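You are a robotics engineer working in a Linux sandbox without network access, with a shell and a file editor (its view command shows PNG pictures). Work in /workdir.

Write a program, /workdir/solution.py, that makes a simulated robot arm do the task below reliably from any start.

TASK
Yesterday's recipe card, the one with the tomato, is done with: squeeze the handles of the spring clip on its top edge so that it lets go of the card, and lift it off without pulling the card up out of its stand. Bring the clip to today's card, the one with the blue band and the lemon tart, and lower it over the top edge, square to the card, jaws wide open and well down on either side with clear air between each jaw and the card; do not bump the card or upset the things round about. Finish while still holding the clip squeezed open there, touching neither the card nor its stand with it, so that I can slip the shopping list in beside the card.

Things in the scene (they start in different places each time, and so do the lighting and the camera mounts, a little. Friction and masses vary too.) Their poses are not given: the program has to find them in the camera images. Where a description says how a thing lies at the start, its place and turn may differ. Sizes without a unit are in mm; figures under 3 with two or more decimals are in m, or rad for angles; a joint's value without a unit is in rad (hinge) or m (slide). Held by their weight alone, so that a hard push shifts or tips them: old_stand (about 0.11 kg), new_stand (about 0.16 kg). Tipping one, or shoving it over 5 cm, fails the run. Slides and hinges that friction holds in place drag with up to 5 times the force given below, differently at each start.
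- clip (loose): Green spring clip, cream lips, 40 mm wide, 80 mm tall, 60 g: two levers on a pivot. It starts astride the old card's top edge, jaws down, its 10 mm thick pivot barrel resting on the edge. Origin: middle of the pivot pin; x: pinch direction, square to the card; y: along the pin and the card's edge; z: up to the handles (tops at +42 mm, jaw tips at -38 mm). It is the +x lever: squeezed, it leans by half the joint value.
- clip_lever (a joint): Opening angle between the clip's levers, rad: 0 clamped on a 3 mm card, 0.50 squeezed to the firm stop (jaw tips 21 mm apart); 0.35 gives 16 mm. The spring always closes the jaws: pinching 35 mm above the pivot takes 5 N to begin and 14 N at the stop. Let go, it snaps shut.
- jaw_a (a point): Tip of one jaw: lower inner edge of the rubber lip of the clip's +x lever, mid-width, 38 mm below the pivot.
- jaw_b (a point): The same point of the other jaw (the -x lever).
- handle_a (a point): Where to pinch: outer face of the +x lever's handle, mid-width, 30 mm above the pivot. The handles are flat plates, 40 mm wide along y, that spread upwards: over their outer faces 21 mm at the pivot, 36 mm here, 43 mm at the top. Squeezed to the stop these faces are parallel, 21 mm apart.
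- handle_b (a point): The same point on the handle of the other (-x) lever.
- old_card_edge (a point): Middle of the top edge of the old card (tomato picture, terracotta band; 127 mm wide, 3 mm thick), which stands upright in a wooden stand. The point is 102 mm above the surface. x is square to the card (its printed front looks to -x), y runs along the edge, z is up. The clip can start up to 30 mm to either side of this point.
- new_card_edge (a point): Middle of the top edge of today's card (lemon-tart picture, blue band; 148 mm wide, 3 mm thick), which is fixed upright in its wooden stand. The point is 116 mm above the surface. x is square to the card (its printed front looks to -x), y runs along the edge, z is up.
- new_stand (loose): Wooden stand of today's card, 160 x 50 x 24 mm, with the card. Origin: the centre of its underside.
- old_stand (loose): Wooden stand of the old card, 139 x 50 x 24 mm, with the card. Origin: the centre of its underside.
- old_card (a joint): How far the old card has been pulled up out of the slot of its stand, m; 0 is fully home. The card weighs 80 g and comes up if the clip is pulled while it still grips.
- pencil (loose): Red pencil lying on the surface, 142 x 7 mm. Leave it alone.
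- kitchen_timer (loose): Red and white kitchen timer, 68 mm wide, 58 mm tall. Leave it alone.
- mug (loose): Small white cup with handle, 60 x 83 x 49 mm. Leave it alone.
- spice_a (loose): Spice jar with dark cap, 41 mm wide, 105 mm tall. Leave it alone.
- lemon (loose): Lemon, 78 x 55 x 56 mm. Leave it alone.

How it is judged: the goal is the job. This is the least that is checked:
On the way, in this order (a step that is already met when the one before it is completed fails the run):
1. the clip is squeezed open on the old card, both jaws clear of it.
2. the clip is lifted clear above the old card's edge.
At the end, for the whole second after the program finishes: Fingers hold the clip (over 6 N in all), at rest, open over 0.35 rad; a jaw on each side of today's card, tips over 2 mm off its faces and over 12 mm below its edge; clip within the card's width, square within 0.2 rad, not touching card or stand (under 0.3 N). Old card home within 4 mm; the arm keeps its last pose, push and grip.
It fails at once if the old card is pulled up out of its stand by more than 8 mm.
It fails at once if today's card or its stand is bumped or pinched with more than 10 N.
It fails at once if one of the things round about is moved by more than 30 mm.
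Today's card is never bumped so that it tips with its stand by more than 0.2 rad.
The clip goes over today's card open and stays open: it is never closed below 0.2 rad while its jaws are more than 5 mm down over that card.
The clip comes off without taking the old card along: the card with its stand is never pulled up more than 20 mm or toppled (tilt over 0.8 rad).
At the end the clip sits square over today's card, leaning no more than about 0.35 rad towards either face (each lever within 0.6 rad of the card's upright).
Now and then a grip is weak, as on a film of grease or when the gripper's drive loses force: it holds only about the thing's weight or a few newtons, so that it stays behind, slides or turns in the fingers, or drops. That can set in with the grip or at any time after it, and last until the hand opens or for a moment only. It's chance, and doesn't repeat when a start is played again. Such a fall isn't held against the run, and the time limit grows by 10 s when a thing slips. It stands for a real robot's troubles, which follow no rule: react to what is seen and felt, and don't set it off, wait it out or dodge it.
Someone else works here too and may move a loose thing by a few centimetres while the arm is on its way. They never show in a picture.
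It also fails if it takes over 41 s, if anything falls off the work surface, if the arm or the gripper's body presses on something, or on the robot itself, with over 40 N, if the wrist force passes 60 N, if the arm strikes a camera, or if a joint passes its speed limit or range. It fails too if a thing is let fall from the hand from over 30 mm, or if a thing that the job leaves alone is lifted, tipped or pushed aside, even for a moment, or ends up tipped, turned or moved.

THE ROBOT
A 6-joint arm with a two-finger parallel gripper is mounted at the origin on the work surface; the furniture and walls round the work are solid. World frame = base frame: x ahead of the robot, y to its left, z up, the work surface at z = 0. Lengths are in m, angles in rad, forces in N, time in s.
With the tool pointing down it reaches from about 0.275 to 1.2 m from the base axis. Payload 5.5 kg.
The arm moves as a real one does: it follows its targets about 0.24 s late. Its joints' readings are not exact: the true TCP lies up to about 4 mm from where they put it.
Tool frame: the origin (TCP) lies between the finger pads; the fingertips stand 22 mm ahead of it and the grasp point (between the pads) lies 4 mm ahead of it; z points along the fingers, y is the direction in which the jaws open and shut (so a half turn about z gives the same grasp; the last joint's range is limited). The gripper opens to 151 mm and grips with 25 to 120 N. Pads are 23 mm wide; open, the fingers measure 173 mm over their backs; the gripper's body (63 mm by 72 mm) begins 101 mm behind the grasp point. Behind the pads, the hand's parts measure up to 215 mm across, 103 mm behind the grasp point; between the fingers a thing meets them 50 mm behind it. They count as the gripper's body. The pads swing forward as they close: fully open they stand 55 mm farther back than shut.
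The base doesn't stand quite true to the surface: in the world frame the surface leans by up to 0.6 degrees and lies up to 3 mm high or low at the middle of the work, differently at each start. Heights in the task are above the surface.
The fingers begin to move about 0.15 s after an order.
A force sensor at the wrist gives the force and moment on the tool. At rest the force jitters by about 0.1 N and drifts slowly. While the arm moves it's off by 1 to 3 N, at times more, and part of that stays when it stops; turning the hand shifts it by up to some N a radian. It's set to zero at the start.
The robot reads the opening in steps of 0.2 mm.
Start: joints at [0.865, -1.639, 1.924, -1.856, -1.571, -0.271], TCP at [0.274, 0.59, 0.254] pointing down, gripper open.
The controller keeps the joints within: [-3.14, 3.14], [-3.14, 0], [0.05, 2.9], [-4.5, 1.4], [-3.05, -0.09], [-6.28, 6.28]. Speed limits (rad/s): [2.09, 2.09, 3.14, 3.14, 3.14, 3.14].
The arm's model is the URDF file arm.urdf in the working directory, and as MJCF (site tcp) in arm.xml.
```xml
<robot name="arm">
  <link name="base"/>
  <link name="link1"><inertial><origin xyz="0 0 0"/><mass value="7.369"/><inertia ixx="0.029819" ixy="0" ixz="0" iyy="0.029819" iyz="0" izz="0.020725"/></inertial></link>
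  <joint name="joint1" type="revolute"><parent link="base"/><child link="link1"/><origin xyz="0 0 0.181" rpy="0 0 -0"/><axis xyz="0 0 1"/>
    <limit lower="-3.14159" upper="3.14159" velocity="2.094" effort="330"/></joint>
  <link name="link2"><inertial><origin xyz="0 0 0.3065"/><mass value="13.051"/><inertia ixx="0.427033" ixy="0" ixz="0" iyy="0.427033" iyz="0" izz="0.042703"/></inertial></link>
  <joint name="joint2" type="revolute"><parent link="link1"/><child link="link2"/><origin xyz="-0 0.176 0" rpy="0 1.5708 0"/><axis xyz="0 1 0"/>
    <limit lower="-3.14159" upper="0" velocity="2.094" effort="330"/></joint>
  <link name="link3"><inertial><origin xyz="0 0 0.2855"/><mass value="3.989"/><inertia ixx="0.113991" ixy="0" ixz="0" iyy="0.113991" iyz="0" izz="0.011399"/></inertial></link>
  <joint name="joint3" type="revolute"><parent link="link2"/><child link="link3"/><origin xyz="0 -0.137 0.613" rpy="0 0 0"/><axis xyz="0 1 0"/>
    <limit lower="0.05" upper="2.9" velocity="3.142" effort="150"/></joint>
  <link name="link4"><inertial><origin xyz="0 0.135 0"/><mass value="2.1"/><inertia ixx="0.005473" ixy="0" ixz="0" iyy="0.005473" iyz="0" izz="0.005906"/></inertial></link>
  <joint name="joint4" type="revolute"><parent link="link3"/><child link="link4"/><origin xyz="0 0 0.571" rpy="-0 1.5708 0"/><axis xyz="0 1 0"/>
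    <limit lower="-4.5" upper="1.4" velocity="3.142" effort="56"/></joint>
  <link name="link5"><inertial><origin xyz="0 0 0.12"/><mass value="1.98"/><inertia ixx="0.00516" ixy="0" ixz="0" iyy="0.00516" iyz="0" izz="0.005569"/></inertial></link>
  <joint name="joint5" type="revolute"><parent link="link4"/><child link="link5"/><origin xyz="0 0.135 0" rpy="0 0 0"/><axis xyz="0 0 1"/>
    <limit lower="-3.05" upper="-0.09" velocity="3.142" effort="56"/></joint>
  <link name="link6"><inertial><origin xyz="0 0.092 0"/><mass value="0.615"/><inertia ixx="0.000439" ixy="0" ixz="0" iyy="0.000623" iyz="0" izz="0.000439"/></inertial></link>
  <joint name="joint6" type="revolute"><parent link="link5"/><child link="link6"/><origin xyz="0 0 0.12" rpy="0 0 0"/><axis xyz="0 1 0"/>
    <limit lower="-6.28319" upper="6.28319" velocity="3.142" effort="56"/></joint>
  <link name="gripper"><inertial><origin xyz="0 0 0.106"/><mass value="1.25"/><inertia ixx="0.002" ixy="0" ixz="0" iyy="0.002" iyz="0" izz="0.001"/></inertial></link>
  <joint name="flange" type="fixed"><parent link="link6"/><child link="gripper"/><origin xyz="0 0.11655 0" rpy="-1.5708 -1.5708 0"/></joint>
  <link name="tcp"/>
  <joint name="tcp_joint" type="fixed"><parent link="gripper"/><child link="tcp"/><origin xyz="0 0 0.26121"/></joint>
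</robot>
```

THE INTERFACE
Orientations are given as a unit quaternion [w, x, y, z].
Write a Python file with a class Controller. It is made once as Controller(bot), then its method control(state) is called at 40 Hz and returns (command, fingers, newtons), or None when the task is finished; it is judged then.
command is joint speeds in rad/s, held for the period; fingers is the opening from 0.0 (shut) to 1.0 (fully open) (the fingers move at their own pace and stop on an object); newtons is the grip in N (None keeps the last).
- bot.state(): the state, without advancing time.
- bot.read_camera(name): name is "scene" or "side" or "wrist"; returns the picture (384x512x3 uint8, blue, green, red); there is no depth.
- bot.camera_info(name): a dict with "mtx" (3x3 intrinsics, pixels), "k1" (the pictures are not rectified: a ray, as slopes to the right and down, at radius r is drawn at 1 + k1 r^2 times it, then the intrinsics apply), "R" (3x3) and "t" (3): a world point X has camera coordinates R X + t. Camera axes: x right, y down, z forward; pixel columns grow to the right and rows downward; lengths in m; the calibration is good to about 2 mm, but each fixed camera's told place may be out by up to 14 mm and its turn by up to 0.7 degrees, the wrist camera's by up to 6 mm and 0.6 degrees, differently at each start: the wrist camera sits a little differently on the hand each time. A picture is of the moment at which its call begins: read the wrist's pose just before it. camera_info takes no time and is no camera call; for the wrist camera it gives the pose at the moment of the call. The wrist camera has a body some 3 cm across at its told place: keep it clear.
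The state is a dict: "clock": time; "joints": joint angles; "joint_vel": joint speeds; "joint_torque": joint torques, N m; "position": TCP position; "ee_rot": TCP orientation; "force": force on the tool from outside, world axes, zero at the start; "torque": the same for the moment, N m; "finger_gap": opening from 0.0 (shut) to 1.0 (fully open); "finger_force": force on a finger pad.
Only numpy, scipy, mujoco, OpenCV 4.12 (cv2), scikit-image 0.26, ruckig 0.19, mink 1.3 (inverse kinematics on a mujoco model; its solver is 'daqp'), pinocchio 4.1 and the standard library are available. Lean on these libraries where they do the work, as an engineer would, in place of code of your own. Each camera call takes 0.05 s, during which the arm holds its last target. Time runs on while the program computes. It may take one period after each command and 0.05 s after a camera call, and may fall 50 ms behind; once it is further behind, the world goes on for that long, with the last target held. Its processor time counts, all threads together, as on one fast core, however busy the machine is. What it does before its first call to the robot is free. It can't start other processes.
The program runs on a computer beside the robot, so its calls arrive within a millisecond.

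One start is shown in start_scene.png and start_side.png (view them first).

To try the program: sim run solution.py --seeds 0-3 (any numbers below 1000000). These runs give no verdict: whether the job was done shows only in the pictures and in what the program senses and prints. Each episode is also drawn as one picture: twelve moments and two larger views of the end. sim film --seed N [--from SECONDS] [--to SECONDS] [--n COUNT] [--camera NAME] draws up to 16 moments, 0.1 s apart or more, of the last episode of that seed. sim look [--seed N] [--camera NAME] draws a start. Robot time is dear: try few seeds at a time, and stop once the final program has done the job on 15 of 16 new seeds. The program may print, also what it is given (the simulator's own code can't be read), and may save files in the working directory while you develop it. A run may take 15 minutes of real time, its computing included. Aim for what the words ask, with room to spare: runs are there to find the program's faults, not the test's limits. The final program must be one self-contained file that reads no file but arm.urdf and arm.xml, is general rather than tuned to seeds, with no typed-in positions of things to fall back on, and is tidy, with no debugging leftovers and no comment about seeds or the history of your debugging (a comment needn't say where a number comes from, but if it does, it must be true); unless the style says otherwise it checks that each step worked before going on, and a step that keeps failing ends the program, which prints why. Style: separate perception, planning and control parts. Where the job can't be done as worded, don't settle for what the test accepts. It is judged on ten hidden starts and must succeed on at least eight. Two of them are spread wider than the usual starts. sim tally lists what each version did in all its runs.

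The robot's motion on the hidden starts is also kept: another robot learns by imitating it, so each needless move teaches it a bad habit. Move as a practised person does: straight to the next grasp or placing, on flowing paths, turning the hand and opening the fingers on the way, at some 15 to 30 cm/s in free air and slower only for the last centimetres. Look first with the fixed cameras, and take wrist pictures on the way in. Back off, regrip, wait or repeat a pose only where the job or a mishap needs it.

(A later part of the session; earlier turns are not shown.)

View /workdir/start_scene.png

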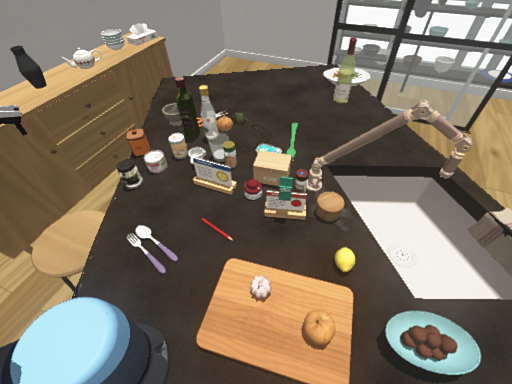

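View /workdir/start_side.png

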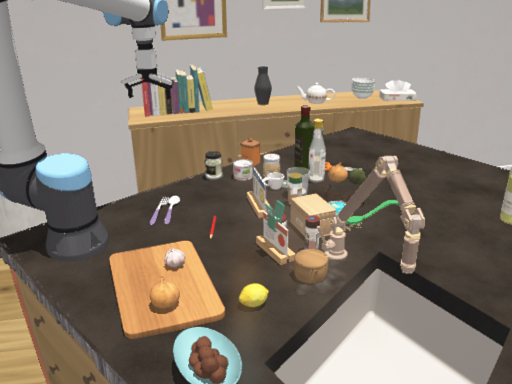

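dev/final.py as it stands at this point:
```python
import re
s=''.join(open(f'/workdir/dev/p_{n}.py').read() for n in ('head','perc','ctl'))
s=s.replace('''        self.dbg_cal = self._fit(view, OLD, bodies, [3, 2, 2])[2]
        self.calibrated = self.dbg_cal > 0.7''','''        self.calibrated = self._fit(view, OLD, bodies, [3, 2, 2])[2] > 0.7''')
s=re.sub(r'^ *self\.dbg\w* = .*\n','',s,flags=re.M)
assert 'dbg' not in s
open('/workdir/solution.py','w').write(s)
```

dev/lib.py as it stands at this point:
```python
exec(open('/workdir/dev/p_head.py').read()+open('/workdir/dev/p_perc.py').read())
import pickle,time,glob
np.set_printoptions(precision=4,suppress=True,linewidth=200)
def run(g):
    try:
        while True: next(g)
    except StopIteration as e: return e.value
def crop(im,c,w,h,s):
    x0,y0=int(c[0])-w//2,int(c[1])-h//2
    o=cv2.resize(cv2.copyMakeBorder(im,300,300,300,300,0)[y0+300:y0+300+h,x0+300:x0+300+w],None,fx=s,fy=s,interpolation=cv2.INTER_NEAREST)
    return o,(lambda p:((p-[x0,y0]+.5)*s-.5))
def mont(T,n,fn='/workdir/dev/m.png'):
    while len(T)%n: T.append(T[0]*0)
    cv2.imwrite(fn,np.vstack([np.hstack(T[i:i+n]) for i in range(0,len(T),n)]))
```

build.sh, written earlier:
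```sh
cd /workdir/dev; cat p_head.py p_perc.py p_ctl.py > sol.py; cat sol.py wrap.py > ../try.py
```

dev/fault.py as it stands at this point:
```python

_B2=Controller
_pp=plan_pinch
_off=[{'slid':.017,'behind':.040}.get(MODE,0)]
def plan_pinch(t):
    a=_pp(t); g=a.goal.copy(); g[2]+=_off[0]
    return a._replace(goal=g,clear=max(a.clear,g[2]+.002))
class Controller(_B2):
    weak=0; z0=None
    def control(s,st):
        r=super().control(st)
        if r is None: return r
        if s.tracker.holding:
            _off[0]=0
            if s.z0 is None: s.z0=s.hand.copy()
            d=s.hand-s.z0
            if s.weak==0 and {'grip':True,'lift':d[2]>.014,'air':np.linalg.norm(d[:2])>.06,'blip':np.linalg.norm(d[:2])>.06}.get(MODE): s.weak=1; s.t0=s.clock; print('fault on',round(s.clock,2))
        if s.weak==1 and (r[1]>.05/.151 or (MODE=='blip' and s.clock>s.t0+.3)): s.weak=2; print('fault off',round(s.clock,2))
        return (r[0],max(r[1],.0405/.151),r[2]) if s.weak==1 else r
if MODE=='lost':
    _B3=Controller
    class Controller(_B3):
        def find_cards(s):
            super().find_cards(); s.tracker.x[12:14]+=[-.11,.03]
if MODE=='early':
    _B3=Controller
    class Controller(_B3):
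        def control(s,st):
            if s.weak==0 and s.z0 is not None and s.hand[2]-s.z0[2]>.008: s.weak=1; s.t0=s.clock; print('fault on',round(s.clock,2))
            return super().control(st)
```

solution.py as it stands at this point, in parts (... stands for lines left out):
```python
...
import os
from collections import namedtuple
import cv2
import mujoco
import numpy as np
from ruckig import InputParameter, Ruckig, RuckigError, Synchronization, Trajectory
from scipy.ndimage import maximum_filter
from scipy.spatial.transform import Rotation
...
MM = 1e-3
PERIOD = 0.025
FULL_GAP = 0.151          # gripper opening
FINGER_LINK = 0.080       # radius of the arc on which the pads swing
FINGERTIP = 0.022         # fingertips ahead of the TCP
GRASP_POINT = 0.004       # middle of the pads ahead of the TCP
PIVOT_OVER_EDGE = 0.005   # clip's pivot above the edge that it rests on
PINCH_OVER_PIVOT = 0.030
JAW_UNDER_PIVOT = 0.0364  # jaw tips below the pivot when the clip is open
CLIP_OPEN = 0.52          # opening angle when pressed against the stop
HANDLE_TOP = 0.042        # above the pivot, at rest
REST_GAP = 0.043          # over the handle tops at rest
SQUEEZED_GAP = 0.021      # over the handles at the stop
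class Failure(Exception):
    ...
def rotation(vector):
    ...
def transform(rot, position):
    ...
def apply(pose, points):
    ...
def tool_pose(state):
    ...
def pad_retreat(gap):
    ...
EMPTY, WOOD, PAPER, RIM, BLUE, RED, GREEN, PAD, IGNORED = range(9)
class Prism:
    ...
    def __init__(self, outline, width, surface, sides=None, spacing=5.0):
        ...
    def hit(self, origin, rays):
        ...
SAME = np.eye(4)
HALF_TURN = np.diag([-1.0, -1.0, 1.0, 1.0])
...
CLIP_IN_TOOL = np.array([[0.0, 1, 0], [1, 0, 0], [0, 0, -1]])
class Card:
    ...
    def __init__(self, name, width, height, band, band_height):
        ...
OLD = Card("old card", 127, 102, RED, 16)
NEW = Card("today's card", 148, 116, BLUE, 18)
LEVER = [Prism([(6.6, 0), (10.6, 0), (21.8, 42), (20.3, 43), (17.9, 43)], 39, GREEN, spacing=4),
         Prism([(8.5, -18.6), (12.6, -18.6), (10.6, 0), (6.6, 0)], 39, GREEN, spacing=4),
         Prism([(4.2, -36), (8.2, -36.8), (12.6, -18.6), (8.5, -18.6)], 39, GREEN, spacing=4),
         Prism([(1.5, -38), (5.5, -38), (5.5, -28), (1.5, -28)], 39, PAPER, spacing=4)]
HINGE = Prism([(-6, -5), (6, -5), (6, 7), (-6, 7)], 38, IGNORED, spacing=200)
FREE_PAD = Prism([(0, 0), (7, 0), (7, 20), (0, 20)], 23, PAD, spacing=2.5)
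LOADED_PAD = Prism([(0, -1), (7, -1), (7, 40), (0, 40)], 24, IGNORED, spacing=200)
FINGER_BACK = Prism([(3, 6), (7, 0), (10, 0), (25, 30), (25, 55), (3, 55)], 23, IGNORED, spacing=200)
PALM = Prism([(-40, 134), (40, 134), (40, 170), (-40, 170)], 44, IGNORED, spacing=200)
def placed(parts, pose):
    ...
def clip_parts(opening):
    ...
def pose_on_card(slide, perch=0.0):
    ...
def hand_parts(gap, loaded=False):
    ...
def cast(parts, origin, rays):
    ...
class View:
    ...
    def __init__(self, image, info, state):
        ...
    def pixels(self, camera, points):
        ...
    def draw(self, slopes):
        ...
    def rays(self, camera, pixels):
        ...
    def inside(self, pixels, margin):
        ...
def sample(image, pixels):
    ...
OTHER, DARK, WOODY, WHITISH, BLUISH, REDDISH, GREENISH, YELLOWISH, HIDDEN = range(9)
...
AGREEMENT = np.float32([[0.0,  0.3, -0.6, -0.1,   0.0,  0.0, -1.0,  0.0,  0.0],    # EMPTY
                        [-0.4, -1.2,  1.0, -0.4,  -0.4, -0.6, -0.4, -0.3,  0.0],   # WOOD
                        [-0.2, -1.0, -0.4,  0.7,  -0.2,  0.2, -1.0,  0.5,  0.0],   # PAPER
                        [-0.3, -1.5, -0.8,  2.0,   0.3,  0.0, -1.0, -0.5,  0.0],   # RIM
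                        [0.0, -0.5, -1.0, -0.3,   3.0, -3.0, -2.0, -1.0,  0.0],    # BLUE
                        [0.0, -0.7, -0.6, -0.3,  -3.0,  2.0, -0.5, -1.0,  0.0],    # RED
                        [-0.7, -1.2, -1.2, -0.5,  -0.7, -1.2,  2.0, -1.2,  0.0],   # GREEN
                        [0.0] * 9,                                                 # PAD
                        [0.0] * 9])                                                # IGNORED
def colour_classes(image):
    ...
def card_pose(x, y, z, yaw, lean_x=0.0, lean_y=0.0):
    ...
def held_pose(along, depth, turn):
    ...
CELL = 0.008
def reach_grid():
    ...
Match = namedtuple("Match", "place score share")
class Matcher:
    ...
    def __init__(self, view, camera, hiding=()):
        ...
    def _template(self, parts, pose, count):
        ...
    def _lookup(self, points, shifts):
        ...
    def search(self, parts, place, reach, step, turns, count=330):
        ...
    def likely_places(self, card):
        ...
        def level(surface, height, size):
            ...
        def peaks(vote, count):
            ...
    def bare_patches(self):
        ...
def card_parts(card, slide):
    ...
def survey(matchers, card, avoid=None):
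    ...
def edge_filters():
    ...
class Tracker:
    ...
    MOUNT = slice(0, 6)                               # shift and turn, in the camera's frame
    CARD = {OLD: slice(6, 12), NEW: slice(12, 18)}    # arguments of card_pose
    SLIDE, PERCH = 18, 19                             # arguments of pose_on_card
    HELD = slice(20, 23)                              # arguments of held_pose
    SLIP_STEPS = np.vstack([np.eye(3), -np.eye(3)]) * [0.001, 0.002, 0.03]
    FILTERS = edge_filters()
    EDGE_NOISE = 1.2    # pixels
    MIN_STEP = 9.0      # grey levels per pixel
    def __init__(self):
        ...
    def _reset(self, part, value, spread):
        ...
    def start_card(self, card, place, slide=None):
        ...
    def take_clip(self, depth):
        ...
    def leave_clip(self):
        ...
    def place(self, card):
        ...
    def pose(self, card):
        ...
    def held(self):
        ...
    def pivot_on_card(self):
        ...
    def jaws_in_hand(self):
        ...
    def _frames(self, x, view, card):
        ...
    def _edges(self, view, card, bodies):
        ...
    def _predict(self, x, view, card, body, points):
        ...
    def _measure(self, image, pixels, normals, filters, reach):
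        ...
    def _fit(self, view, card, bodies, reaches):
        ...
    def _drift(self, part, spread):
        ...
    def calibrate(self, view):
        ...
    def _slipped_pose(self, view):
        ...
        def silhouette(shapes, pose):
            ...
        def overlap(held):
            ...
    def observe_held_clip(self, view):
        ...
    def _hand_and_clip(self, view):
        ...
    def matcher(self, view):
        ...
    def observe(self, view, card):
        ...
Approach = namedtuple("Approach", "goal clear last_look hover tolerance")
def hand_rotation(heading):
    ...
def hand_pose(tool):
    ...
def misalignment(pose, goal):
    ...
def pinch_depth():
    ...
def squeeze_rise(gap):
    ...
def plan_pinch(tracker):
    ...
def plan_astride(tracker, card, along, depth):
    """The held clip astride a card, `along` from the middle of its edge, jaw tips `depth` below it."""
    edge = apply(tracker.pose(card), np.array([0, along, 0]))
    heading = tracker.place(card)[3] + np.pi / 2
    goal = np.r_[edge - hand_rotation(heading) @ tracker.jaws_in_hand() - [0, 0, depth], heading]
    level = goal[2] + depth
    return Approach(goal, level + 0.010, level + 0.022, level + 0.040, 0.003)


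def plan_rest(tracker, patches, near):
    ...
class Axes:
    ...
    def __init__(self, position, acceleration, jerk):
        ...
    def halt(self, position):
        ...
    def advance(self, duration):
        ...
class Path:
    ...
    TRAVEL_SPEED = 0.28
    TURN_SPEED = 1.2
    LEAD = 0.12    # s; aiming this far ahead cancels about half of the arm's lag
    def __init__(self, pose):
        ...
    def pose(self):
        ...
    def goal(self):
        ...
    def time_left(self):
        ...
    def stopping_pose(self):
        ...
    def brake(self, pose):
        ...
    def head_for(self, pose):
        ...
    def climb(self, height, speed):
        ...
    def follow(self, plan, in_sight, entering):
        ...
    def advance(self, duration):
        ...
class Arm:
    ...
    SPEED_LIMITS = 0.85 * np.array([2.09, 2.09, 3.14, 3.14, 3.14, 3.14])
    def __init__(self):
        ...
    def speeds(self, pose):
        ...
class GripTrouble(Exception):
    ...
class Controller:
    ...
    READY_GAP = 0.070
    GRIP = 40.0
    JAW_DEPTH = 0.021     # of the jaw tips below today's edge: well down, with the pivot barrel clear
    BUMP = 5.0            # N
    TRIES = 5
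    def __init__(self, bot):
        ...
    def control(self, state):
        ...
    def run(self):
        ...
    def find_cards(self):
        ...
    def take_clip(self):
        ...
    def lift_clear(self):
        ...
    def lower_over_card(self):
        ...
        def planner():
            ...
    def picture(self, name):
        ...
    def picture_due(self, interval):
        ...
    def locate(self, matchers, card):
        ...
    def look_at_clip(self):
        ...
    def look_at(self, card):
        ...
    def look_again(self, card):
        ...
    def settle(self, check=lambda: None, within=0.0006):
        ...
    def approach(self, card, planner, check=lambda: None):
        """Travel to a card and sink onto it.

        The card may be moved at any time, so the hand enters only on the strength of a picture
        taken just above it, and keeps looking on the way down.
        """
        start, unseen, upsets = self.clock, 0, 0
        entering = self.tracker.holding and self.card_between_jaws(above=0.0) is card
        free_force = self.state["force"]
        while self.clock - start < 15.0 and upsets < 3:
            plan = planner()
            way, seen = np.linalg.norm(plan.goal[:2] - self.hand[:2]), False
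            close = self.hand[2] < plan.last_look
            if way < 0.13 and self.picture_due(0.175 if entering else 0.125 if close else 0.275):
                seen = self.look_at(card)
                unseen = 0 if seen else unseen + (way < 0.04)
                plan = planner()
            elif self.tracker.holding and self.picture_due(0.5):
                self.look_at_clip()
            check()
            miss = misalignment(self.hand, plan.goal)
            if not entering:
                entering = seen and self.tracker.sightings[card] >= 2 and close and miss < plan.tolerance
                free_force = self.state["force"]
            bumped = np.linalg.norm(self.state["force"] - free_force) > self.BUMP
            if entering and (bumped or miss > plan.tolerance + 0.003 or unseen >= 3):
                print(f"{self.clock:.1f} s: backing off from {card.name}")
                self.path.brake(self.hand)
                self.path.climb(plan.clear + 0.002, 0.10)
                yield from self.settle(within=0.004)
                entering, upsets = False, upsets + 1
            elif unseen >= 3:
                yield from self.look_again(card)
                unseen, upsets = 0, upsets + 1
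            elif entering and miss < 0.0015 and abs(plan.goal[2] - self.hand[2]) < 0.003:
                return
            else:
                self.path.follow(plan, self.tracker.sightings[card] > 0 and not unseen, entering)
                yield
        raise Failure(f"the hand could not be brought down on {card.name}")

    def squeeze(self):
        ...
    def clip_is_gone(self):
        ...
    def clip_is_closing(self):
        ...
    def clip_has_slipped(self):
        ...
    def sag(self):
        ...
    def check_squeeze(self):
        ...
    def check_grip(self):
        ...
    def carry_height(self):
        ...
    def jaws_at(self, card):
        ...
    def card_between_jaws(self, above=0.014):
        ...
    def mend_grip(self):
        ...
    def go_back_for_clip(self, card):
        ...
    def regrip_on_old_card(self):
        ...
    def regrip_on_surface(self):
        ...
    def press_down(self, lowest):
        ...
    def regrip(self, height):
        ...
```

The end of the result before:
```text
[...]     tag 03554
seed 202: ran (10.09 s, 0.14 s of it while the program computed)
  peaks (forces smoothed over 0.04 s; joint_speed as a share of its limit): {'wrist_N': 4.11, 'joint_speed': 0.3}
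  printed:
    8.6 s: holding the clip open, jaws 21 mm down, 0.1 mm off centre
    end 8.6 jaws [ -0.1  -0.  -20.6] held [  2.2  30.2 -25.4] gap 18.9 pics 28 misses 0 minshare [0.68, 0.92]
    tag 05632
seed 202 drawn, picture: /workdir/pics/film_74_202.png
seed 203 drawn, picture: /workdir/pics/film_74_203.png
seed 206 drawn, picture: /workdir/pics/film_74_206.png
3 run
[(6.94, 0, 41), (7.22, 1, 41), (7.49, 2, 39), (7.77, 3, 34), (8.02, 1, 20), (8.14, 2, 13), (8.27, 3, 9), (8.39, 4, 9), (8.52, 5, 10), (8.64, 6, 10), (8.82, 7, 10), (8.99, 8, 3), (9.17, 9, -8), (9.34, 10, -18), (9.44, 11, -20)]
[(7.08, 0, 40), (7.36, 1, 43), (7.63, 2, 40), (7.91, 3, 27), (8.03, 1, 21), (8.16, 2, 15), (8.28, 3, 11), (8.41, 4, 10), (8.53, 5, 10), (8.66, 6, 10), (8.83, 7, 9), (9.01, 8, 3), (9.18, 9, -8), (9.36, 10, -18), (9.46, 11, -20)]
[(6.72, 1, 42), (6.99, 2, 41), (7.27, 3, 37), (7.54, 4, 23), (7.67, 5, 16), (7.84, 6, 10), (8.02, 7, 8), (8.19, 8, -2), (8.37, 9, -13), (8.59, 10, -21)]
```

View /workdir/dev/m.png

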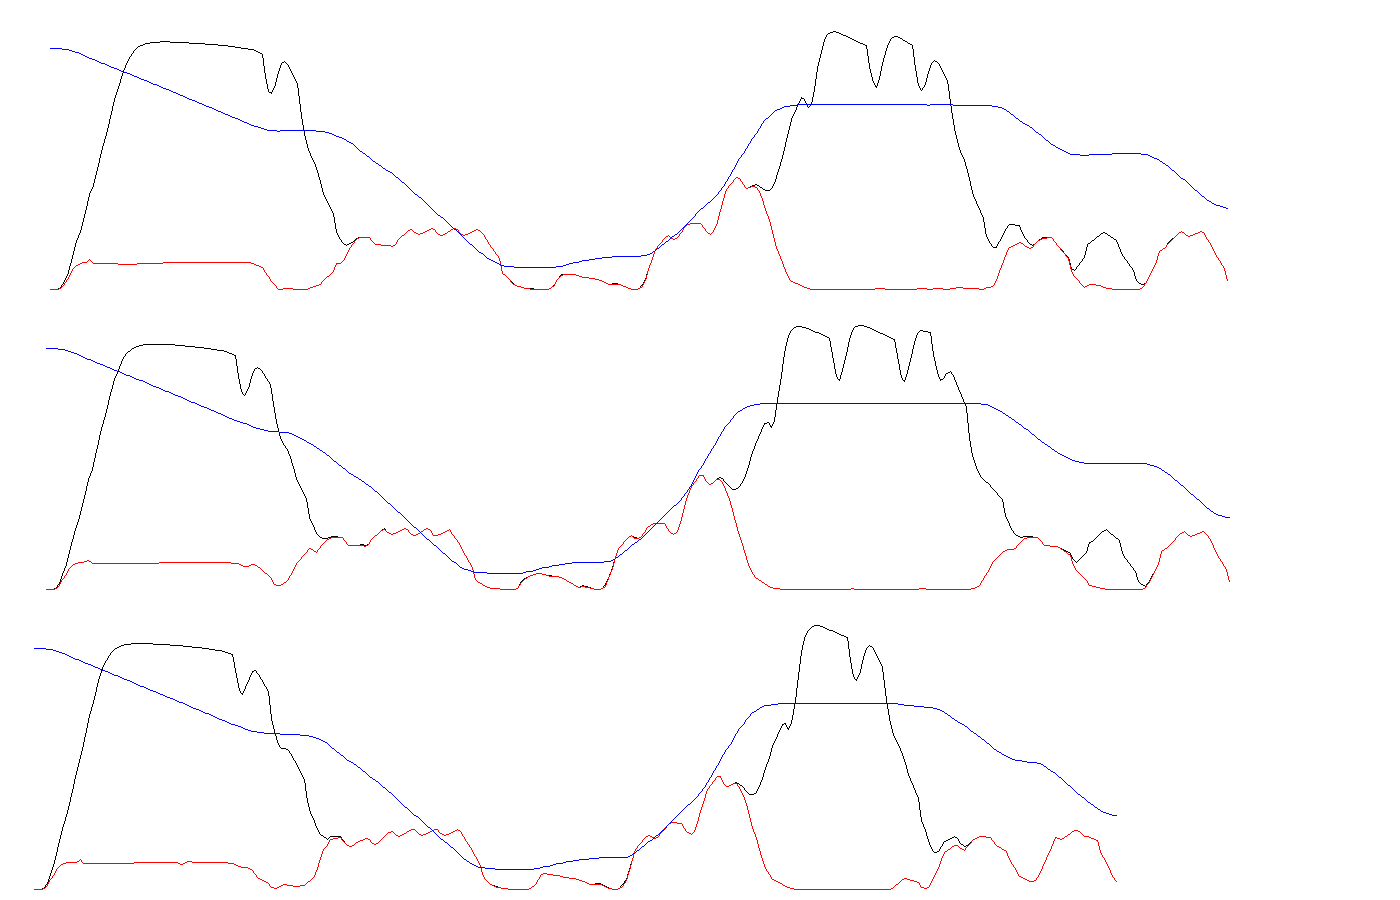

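```bash
cd /workdir/dev; python - <<'E'
s=open('p_ctl.py').read()
s=s.replace('''            close = self.hand[2] < plan.last_look
            if way < 0.13 and self.picture_due(0.175 if entering else 0.125 if close else 0.275):
''','''            was_close, close = close, self.hand[2] < plan.last_look
            if way < 0.13 and (close and not was_close or self.picture_due(0.175 if close else 0.275)):
''').replace("start, unseen, upsets = self.clock, 0, 0","start, unseen, upsets, close = self.clock, 0, 0, False").replace("level + 0.022","level + 0.023")
open('p_ctl.py','w').write(s)
E
python final.py; sh build.sh; cd ..; sim run solution.py --seeds 300-307 > dev/r1.txt;  sim run solution.py --seeds 308-315 > dev/r2.txt; cat dev/r1.txt dev/r2.txt | grep -v -e drawn -e printed: | sed 's/(forces smoothed.*limit)//'
cat > dev/ends.py <<'E'
from lib import *
import re,sys
T=[]
for f in sys.argv[1:]:
  for sd,p in re.findall(r'seed (\d+) drawn, picture: (\S+)',open(f).read()):
    im=cv2.imread(p); c=cv2.resize(im[675+110:675+320,240:400],None,fx=2.4,fy=2.4,interpolation=cv2.INTER_CUBIC); cv2.putText(c,sd,(5,25),0,.8,(0,255,255),2); T.append(c)
mont(T,4)
E
cd dev; python ends.py r1.txt r2.txt
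```

View /workdir/dev/m.png

```text
seed 300: ran (9.79 s, 0.14 s of it while the program computed)
  peaks : {'wrist_N': 4.55, 'joint_speed': 0.45}; upsets: ['new_stand was moved 15 mm at 3.2 s']
    8.4 s: holding the clip open, jaws 21 mm down, 0.2 mm off centre
seed 301: ran (9.58 s, 0.13 s of it while the program computed)
  peaks : {'wrist_N': 4.17, 'joint_speed': 0.3}; upsets: ['new_stand was moved 23 mm at 6.2 s']
    8.2 s: holding the clip open, jaws 21 mm down, 0.1 mm off centre
seed 302: ran (10.79 s, 0.14 s of it while the program computed)
  peaks : {'wrist_N': 7.71, 'joint_speed': 0.29}; upsets: ['new_stand was moved 35 mm at 1.6 s']
    9.4 s: holding the clip open, jaws 21 mm down, 0.3 mm off centre
seed 303: ran (10.52 s, 0.14 s of it while the program computed)
  peaks : {'wrist_N': 4.55, 'joint_speed': 0.31}
    9.2 s: holding the clip open, jaws 21 mm down, 0.0 mm off centre
seed 304: ran (10.4 s, 0.12 s of it while the program computed)
  peaks : {'wrist_N': 7.2, 'joint_speed': 0.29}
    9.1 s: holding the clip open, jaws 20 mm down, 0.1 mm off centre
seed 305: ran (9.94 s, 0.14 s of it while the program computed)
  peaks : {'wrist_N': 3.53, 'joint_speed': 0.3}; upsets: ['new_stand was moved 32 mm at 6.4 s']
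    8.6 s: holding the clip open, jaws 21 mm down, 0.1 mm off centre
seed 306: ran (11.6 s, 0.12 s of it while the program computed)
  peaks : {'wrist_N': 3.65, 'joint_speed': 0.3}; upsets: ['new_stand was moved 31 mm at 1.5 s']
    10.2 s: holding the clip open, jaws 21 mm down, 0.1 mm off centre
seed 307: ran (9.82 s, 0.14 s of it while the program computed)
  peaks : {'wrist_N': 4.52, 'joint_speed': 0.31}
    8.5 s: holding the clip open, jaws 21 mm down, 0.1 mm off centre
8 run
seed 308: ran (12.32 s, 0.14 s of it while the program computed)
  peaks : {'wrist_N': 3.71, 'joint_speed': 0.34}; upsets: ['new_stand was moved 21 mm at 1.4 s']
    11.0 s: holding the clip open, jaws 21 mm down, 0.3 mm off centre
seed 309: ran (10.59 s, 0.14 s of it while the program computed)
  peaks : {'wrist_N': 6.89, 'joint_speed': 0.27}
    9.2 s: holding the clip open, jaws 21 mm down, 0.2 mm off centre
seed 310: ran (9.86 s, 0.13 s of it while the program computed)
  peaks : {'wrist_N': 4.66, 'joint_speed': 0.28}
    8.5 s: holding the clip open, jaws 20 mm down, 0.0 mm off centre
seed 311: ran (10.04 s, 0.14 s of it while the program computed)
  peaks : {'wrist_N': 4.0, 'joint_speed': 0.28}
    8.7 s: holding the clip open, jaws 21 mm down, 0.3 mm off centre
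seed 312: ran (11.12 s, 0.12 s of it while the program computed)
  peaks : {'wrist_N': 4.48, 'joint_speed': 0.34}; upsets: ['new_stand was moved 31 mm at 8.0 s']
    9.8 s: holding the clip open, jaws 21 mm down, 0.1 mm off centre
seed 313: ran (10.19 s, 0.14 s of it while the program computed)
  peaks : {'wrist_N': 3.3, 'joint_speed': 0.28}; upsets: ['new_stand was moved 16 mm at 6.7 s']
    8.8 s: holding the clip open, jaws 20 mm down, 0.2 mm off centre
seed 314: ran (11.47 s, 0.12 s of it while the program computed)
  peaks : {'wrist_N': 4.68, 'joint_speed': 0.32}; upsets: ['new_stand was moved 18 mm at 1.8 s']
    10.1 s: holding the clip open, jaws 20 mm down, 0.3 mm off centre
seed 315: ran (11.14 s, 0.14 s of it while the program computed)
  peaks : {'wrist_N': 6.97, 'joint_speed': 0.35}
    9.8 s: holding the clip open, jaws 21 mm down, 0.2 mm off centre
8 run
```

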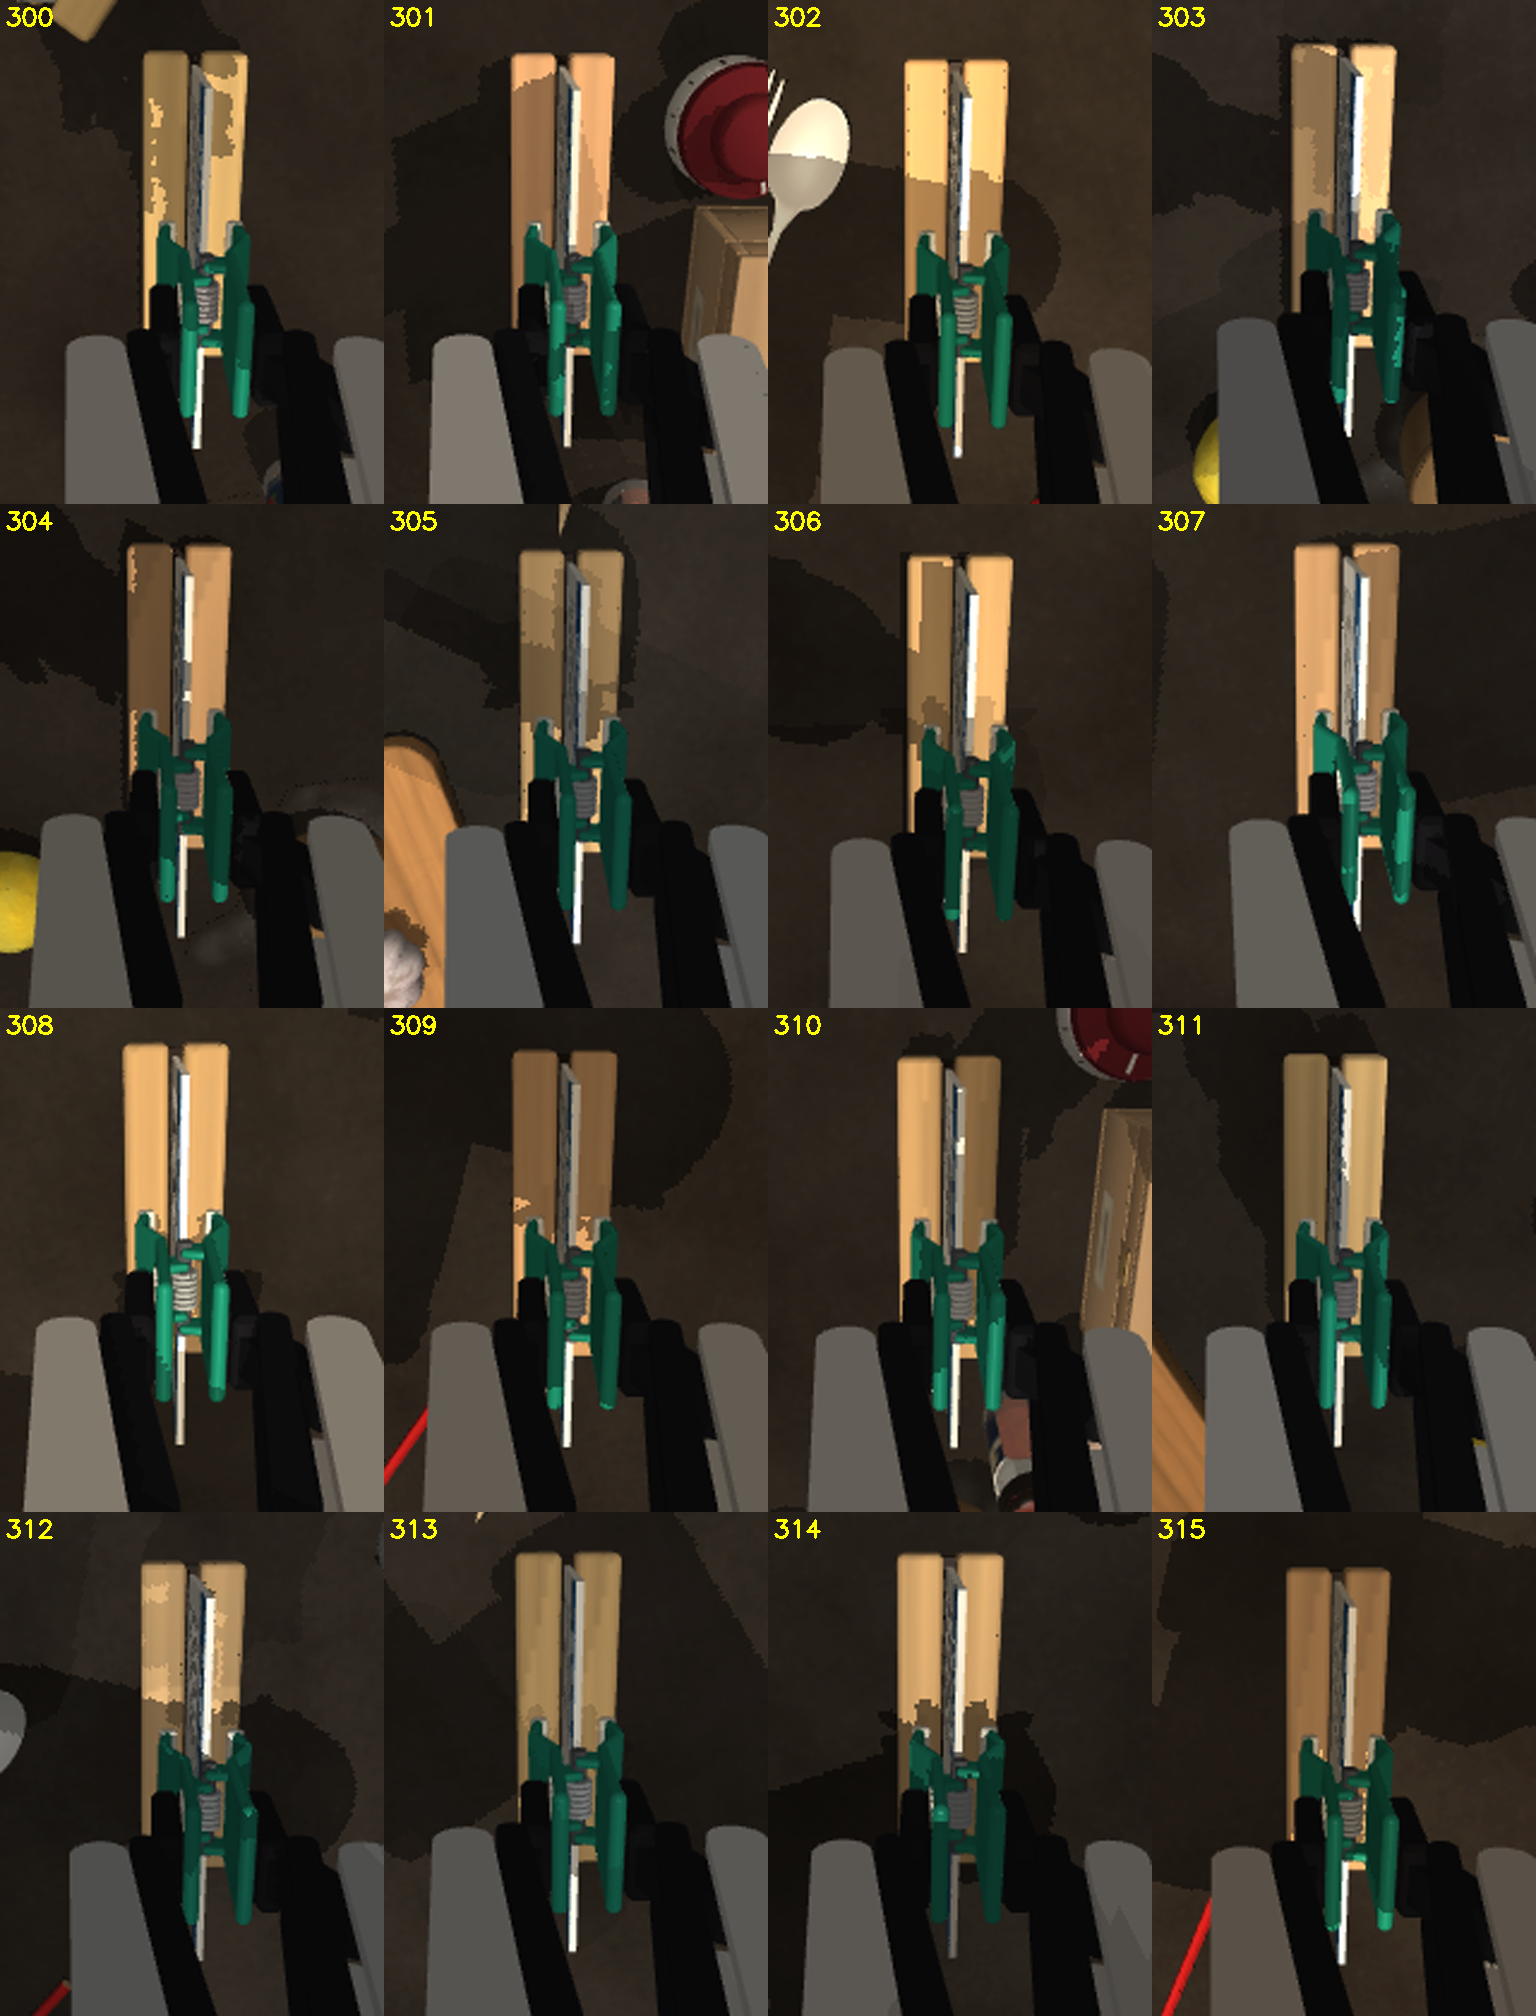

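```bash
cd /workdir; sed -i 's/clear=max(a.clear,g\[2\]+.002))/clear=max(a.clear,g[2]+.002),last_look=max(a.last_look,g[2]+.02))/' dev/fault.py; for ms in behind:303 air:304; do m=${ms%:*}; (echo "MODE='$m'"; cat try.py dev/fault.py) > dev/f_$m.py; echo == $m; sim run dev/f_$m.py --seeds ${ms#*:} | cut -c1-160; done; mv try.py try_touch.py dev/; grep -n -i -E "seed|dbg|debug|pickle|open\(" solution.py; awk 'length>120{print FILENAME": "FNR}' solution.py; wc -l solution.py; sed -n 1,175p solution.py; sim tally | tail -12 | cut -c1-200
```

```text
== behind
seed 303: ran (13.24 s, 0.14 s of it while the program computed)
  peaks (forces smoothed over 0.04 s; joint_speed as a share of its limit): {'wrist_N': 3.77, 'joint_speed': 0.31}
  printed:
    4.6 s: the clip is not in the fingers
    11.7 s: holding the clip open, jaws 21 mm down, 0.1 mm off centre
    end 11.7 jaws [ -0.1   0.3 -20.5] held [  1.8  29.5 -19.2] gap 18.9 pics 34 misses 1 minshare [0.68, 0.77]
    tag 66397
seed 303 drawn, picture: /workdir/pics/film_91_303.png
1 run
== air
seed 304: ran (17.35 s, 0.12 s of it while the program computed)
  peaks (forces smoothed over 0.04 s; joint_speed as a share of its limit): {'wrist_N': 7.59, 'joint_speed': 0.29}
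  printed:
    fault on 6.42
    6.6 s: the fingers do not hold the clip open
    fault off 10.93
    15.8 s: holding the clip open, jaws 20 mm down, 0.1 mm off centre
    end 15.8 jaws [ -0.1   0.2 -20.5] held [ 0.8 32.1 -6.2] gap 18.9 pics 33 misses 1 minshare [0.75, 0.89]
    tag 16650
seed 304 drawn, picture: /workdir/pics/film_92_304.png
1 run
solution.py: 159
solution.py: 164
solution.py: 308
solution.py: 527
1161 solution.py
"""Move a spring clip from yesterday's recipe card to today's and hold it open there.

Perception  finds both cards with the fixed cameras, then fits their shapes to the edges in
            wrist pictures. The fingertips are fitted too, which calibrates the wrist camera.
Planning    turns these estimates into hand poses and into smooth paths between them.
Control     follows the paths, checks each step, and reacts to a failing grip.

Lengths are in m and angles in rad, except in the shape tables, which are in mm.
"""
import os
from collections import namedtuple

import cv2
import mujoco
import numpy as np
from ruckig import InputParameter, Ruckig, RuckigError, Synchronization, Trajectory
from scipy.ndimage import maximum_filter
from scipy.spatial.transform import Rotation

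cv2.setNumThreads(1)

MM = 1e-3
PERIOD = 0.025

FULL_GAP = 0.151          # gripper opening
FINGER_LINK = 0.080       # radius of the arc on which the pads swing
FINGERTIP = 0.022         # fingertips ahead of the TCP
GRASP_POINT = 0.004       # middle of the pads ahead of the TCP

PIVOT_OVER_EDGE = 0.005   # clip's pivot above the edge that it rests on
PINCH_OVER_PIVOT = 0.030
JAW_UNDER_PIVOT = 0.0364  # jaw tips below the pivot when the clip is open
CLIP_OPEN = 0.52          # opening angle when pressed against the stop
HANDLE_TOP = 0.042        # above the pivot, at rest
REST_GAP = 0.043          # over the handle tops at rest
SQUEEZED_GAP = 0.021      # over the handles at the stop


class Failure(Exception):
    """A step cannot be completed."""


def rotation(vector):
    return cv2.Rodrigues(np.asarray(vector, float))[0]


def transform(rot, position):
    pose = np.eye(4)
    pose[:3, :3], pose[:3, 3] = rot, position
    return pose


def apply(pose, points):
    return points @ pose[:3, :3].T + pose[:3, 3]


def tool_pose(state):
    rot = Rotation.from_quat(np.roll(state["ee_rot"], -1)).as_matrix()
    return transform(rot, state["position"])


def pad_retreat(gap):
    """How far the pads stand back from where they are when shut."""
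    return FINGER_LINK - np.sqrt(FINGER_LINK ** 2 - (gap / 2) ** 2)


# ======================================================================================
# Perception: shapes
# ======================================================================================

EMPTY, WOOD, PAPER, RIM, BLUE, RED, GREEN, PAD, IGNORED = range(9)


class Prism:
    """A convex outline in (x, z), in mm and anticlockwise, drawn out along y."""

    def __init__(self, outline, width, surface, sides=None, spacing=5.0):
        a = np.array(outline, float)
        b = np.roll(a, -1, axis=0)
        out = (b - a)[:, ::-1] * [1, -1]
        out /= np.linalg.norm(out, axis=1, keepdims=True)
        self.normals = np.vstack([np.insert(out, 1, 0, axis=1), [[0, 1, 0], [0, -1, 0]]])
        self.offsets = np.r_[(out * a).sum(1), width / 2, width / 2] * MM
        self.surfaces = np.array([(sides or {}).get(i, surface) for i in range(len(a) + 2)])
        near, far = (np.insert(a, 1, y, axis=1) for y in (-width / 2, width / 2))
        self.corners = np.vstack([near, far]) * MM
        points, tangents = [], []
        ends = np.vstack([far, np.roll(near, -1, axis=0), np.roll(far, -1, axis=0)])
        for start, end in zip(np.vstack([near, near, far]), ends):
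            length = np.linalg.norm(end - start)
            count = max(1, round(length / spacing))
            points.append(start + np.outer((np.arange(count) + 0.5) / count, end - start))
            tangents.append(np.tile((end - start) / length, (count, 1)))
        self.points, self.tangents = np.vstack(points) * MM, np.vstack(tangents)

    def hit(self, origin, rays):
        """Ray parameter of the first hit (inf for a miss) and the surface met there."""
        rate = self.normals @ rays.T
        with np.errstate(divide="ignore", invalid="ignore"):
            cross = (self.offsets - self.normals @ origin)[:, None] / rate
        entries = np.where(rate < 0, cross, -np.inf)
        enter, leave = entries.max(0), np.where(rate > 0, cross, np.inf).min(0)
        return np.where((enter < leave) & (enter > 0), enter, np.inf), self.surfaces[entries.argmax(0)]


SAME = np.eye(4)
HALF_TURN = np.diag([-1.0, -1.0, 1.0, 1.0])
# The clip's axes in the tool frame: it is pinched along tool y and its handles point back.
CLIP_IN_TOOL = np.array([[0.0, 1, 0], [1, 0, 0], [0, 0, -1]])


class Card:
    """A card in its stand. Origin: middle of the top edge; the print faces -x."""

    def __init__(self, name, width, height, band, band_height):
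        self.name, self.width, self.height = name, width * MM, height * MM
        top = 24 - height
        rail = Prism([(3.5, -height), (25, -height), (25, top - 5), (23.5, top - 1.5), (20, top), (3.5, top)],
                     width + 12, WOOD, spacing=7)
        sheet = Prism([(-1.5, top - 15), (1.5, top - 15), (1.5, -band_height), (-1.5, -band_height)],
                      width, PAPER, spacing=8)
        head = Prism([(-1.5, -band_height), (1.5, -band_height), (1.5, 0), (-1.5, 0)],
                     width, PAPER, {2: RIM, 3: band}, spacing=3)
        self.parts = [(rail, SAME), (rail, HALF_TURN), (sheet, SAME), (head, SAME)]


OLD = Card("old card", 127, 102, RED, 16)
NEW = Card("today's card", 148, 116, BLUE, 18)
LEVER = [Prism([(6.6, 0), (10.6, 0), (21.8, 42), (20.3, 43), (17.9, 43)], 39, GREEN, spacing=4),
         Prism([(8.5, -18.6), (12.6, -18.6), (10.6, 0), (6.6, 0)], 39, GREEN, spacing=4),
         Prism([(4.2, -36), (8.2, -36.8), (12.6, -18.6), (8.5, -18.6)], 39, GREEN, spacing=4),
         Prism([(1.5, -38), (5.5, -38), (5.5, -28), (1.5, -28)], 39, PAPER, spacing=4)]
HINGE = Prism([(-6, -5), (6, -5), (6, 7), (-6, 7)], 38, IGNORED, spacing=200)
FREE_PAD = Prism([(0, 0), (7, 0), (7, 20), (0, 20)], 23, PAD, spacing=2.5)
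LOADED_PAD = Prism([(0, -1), (7, -1), (7, 40), (0, 40)], 24, IGNORED, spacing=200)
FINGER_BACK = Prism([(3, 6), (7, 0), (10, 0), (25, 30), (25, 55), (3, 55)], 23, IGNORED, spacing=200)
PALM = Prism([(-40, 134), (40, 134), (40, 170), (-40, 170)], 44, IGNORED, spacing=200)


def placed(parts, pose):
    return [(prism, pose @ local) for prism, local in parts]


def clip_parts(opening):
    """The clip about its pivot, with both levers leaning alike."""
    lean = transform(rotation([0, -opening / 2, 0]), [0, 0, 0])
    return [(HINGE, SAME)] + [(prism, side @ lean) for side in (SAME, HALF_TURN) for prism in LEVER]


def pose_on_card(slide, perch=0.0):
    """The clip in its card's frame: along the edge, and perched above its seat."""
    return transform(np.eye(3), [0, slide, PIVOT_OVER_EDGE + perch])


def hand_parts(gap, loaded=False):
    """The gripper in the tool frame: true to shape at unloaded pads, generous elsewhere."""
    back = pad_retreat(gap) / MM
    half = gap / 2 / MM
    link = Prism([(half + 3, back + 50), (half + 34, back + 48), (40, 140), (6, 140), (6, 125)], 32, IGNORED, spacing=200)
    base = transform(CLIP_IN_TOOL, [0, 0, FINGERTIP])
    tip = transform(np.eye(3), [gap / 2, 0, back * MM])
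    parts = [(PALM, base)]
    for side in (SAME, HALF_TURN):
        parts += [(LOADED_PAD if loaded else FREE_PAD, base @ side @ tip), (FINGER_BACK, base @ side @ tip), (link, base @ side)]
    return parts


def cast(parts, origin, rays):
    """Distance, in ray lengths, to the nearest part along each ray, and its surface."""
    depth, surface = np.full(len(rays), np.inf), np.full(len(rays), EMPTY)
    for prism, pose in parts:
        rot = pose[:3, :3]
        distance, met = prism.hit((origin - pose[:3, 3]) @ rot, rays @ rot)
        nearer = distance < depth
        depth[nearer], surface[nearer] = distance[nearer], met[nearer]
version 14, dev/f_blip.py: 1 runs, on seeds 111; peak wrist force 5 N, highest fall 0 mm, largest shift of a thing to be left alone 0 mm
version 15, dev/f_lost.py: 1 runs, on seeds 107; peak wrist force 4 N, highest fall 0 mm, largest shift of a thing to be left alone 0 mm
version 16, dev/f_early.py: 1 runs, on seeds 110; peak wrist force 7 N, highest fall 0 mm, largest shift of a thing to be left alone 0 mm
version 17, dev/f_slid.py: 1 runs, on seeds 106; peak wrist force 23 N, highest fall 0 mm, largest shift of a thing to be left alone 0 mm
version 18, dev/f_air.py: 1 runs, on seeds 112; peak wrist force 7 N, highest fall 0 mm, largest shift of a thing to be left alone 0 mm
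version 19, solution.py: 8 runs, on seeds 200-207; peak wrist force 8 N, highest fall 0 mm, largest shift of a thing to be left alone 0 mm
version 20, try.py: 2 runs, on seeds 203,206; peak wrist force 4 N, highest fall 0 mm, largest shift of a thing to be left alone 0 mm
version 21, try.py: 3 runs, on seeds 200,203,206; peak wrist force 4 N, highest fall 0 mm, largest shift of a thing to be left alone 0 mm
version 22, try.py: 3 runs, on seeds 202-203,206; peak wrist force 7 N, highest fall 0 mm, largest shift of a thing to be left alone 0 mm
version 23, solution.py as it stands: 16 runs, on seeds 300-315; peak wrist force 8 N, highest fall 0 mm, largest shift of a thing to be left alone 0 mm
version 24, dev/f_behind.py: 1 runs, on seeds 303; peak wrist force 4 N, highest fall 0 mm, largest shift of a thing to be left alone 0 mm
version 25, dev/f_air.py: 1 runs, on seeds 304; peak wrist force 8 N, highest fall 0 mm, largest shift of a thing to be left alone 0 mm
```

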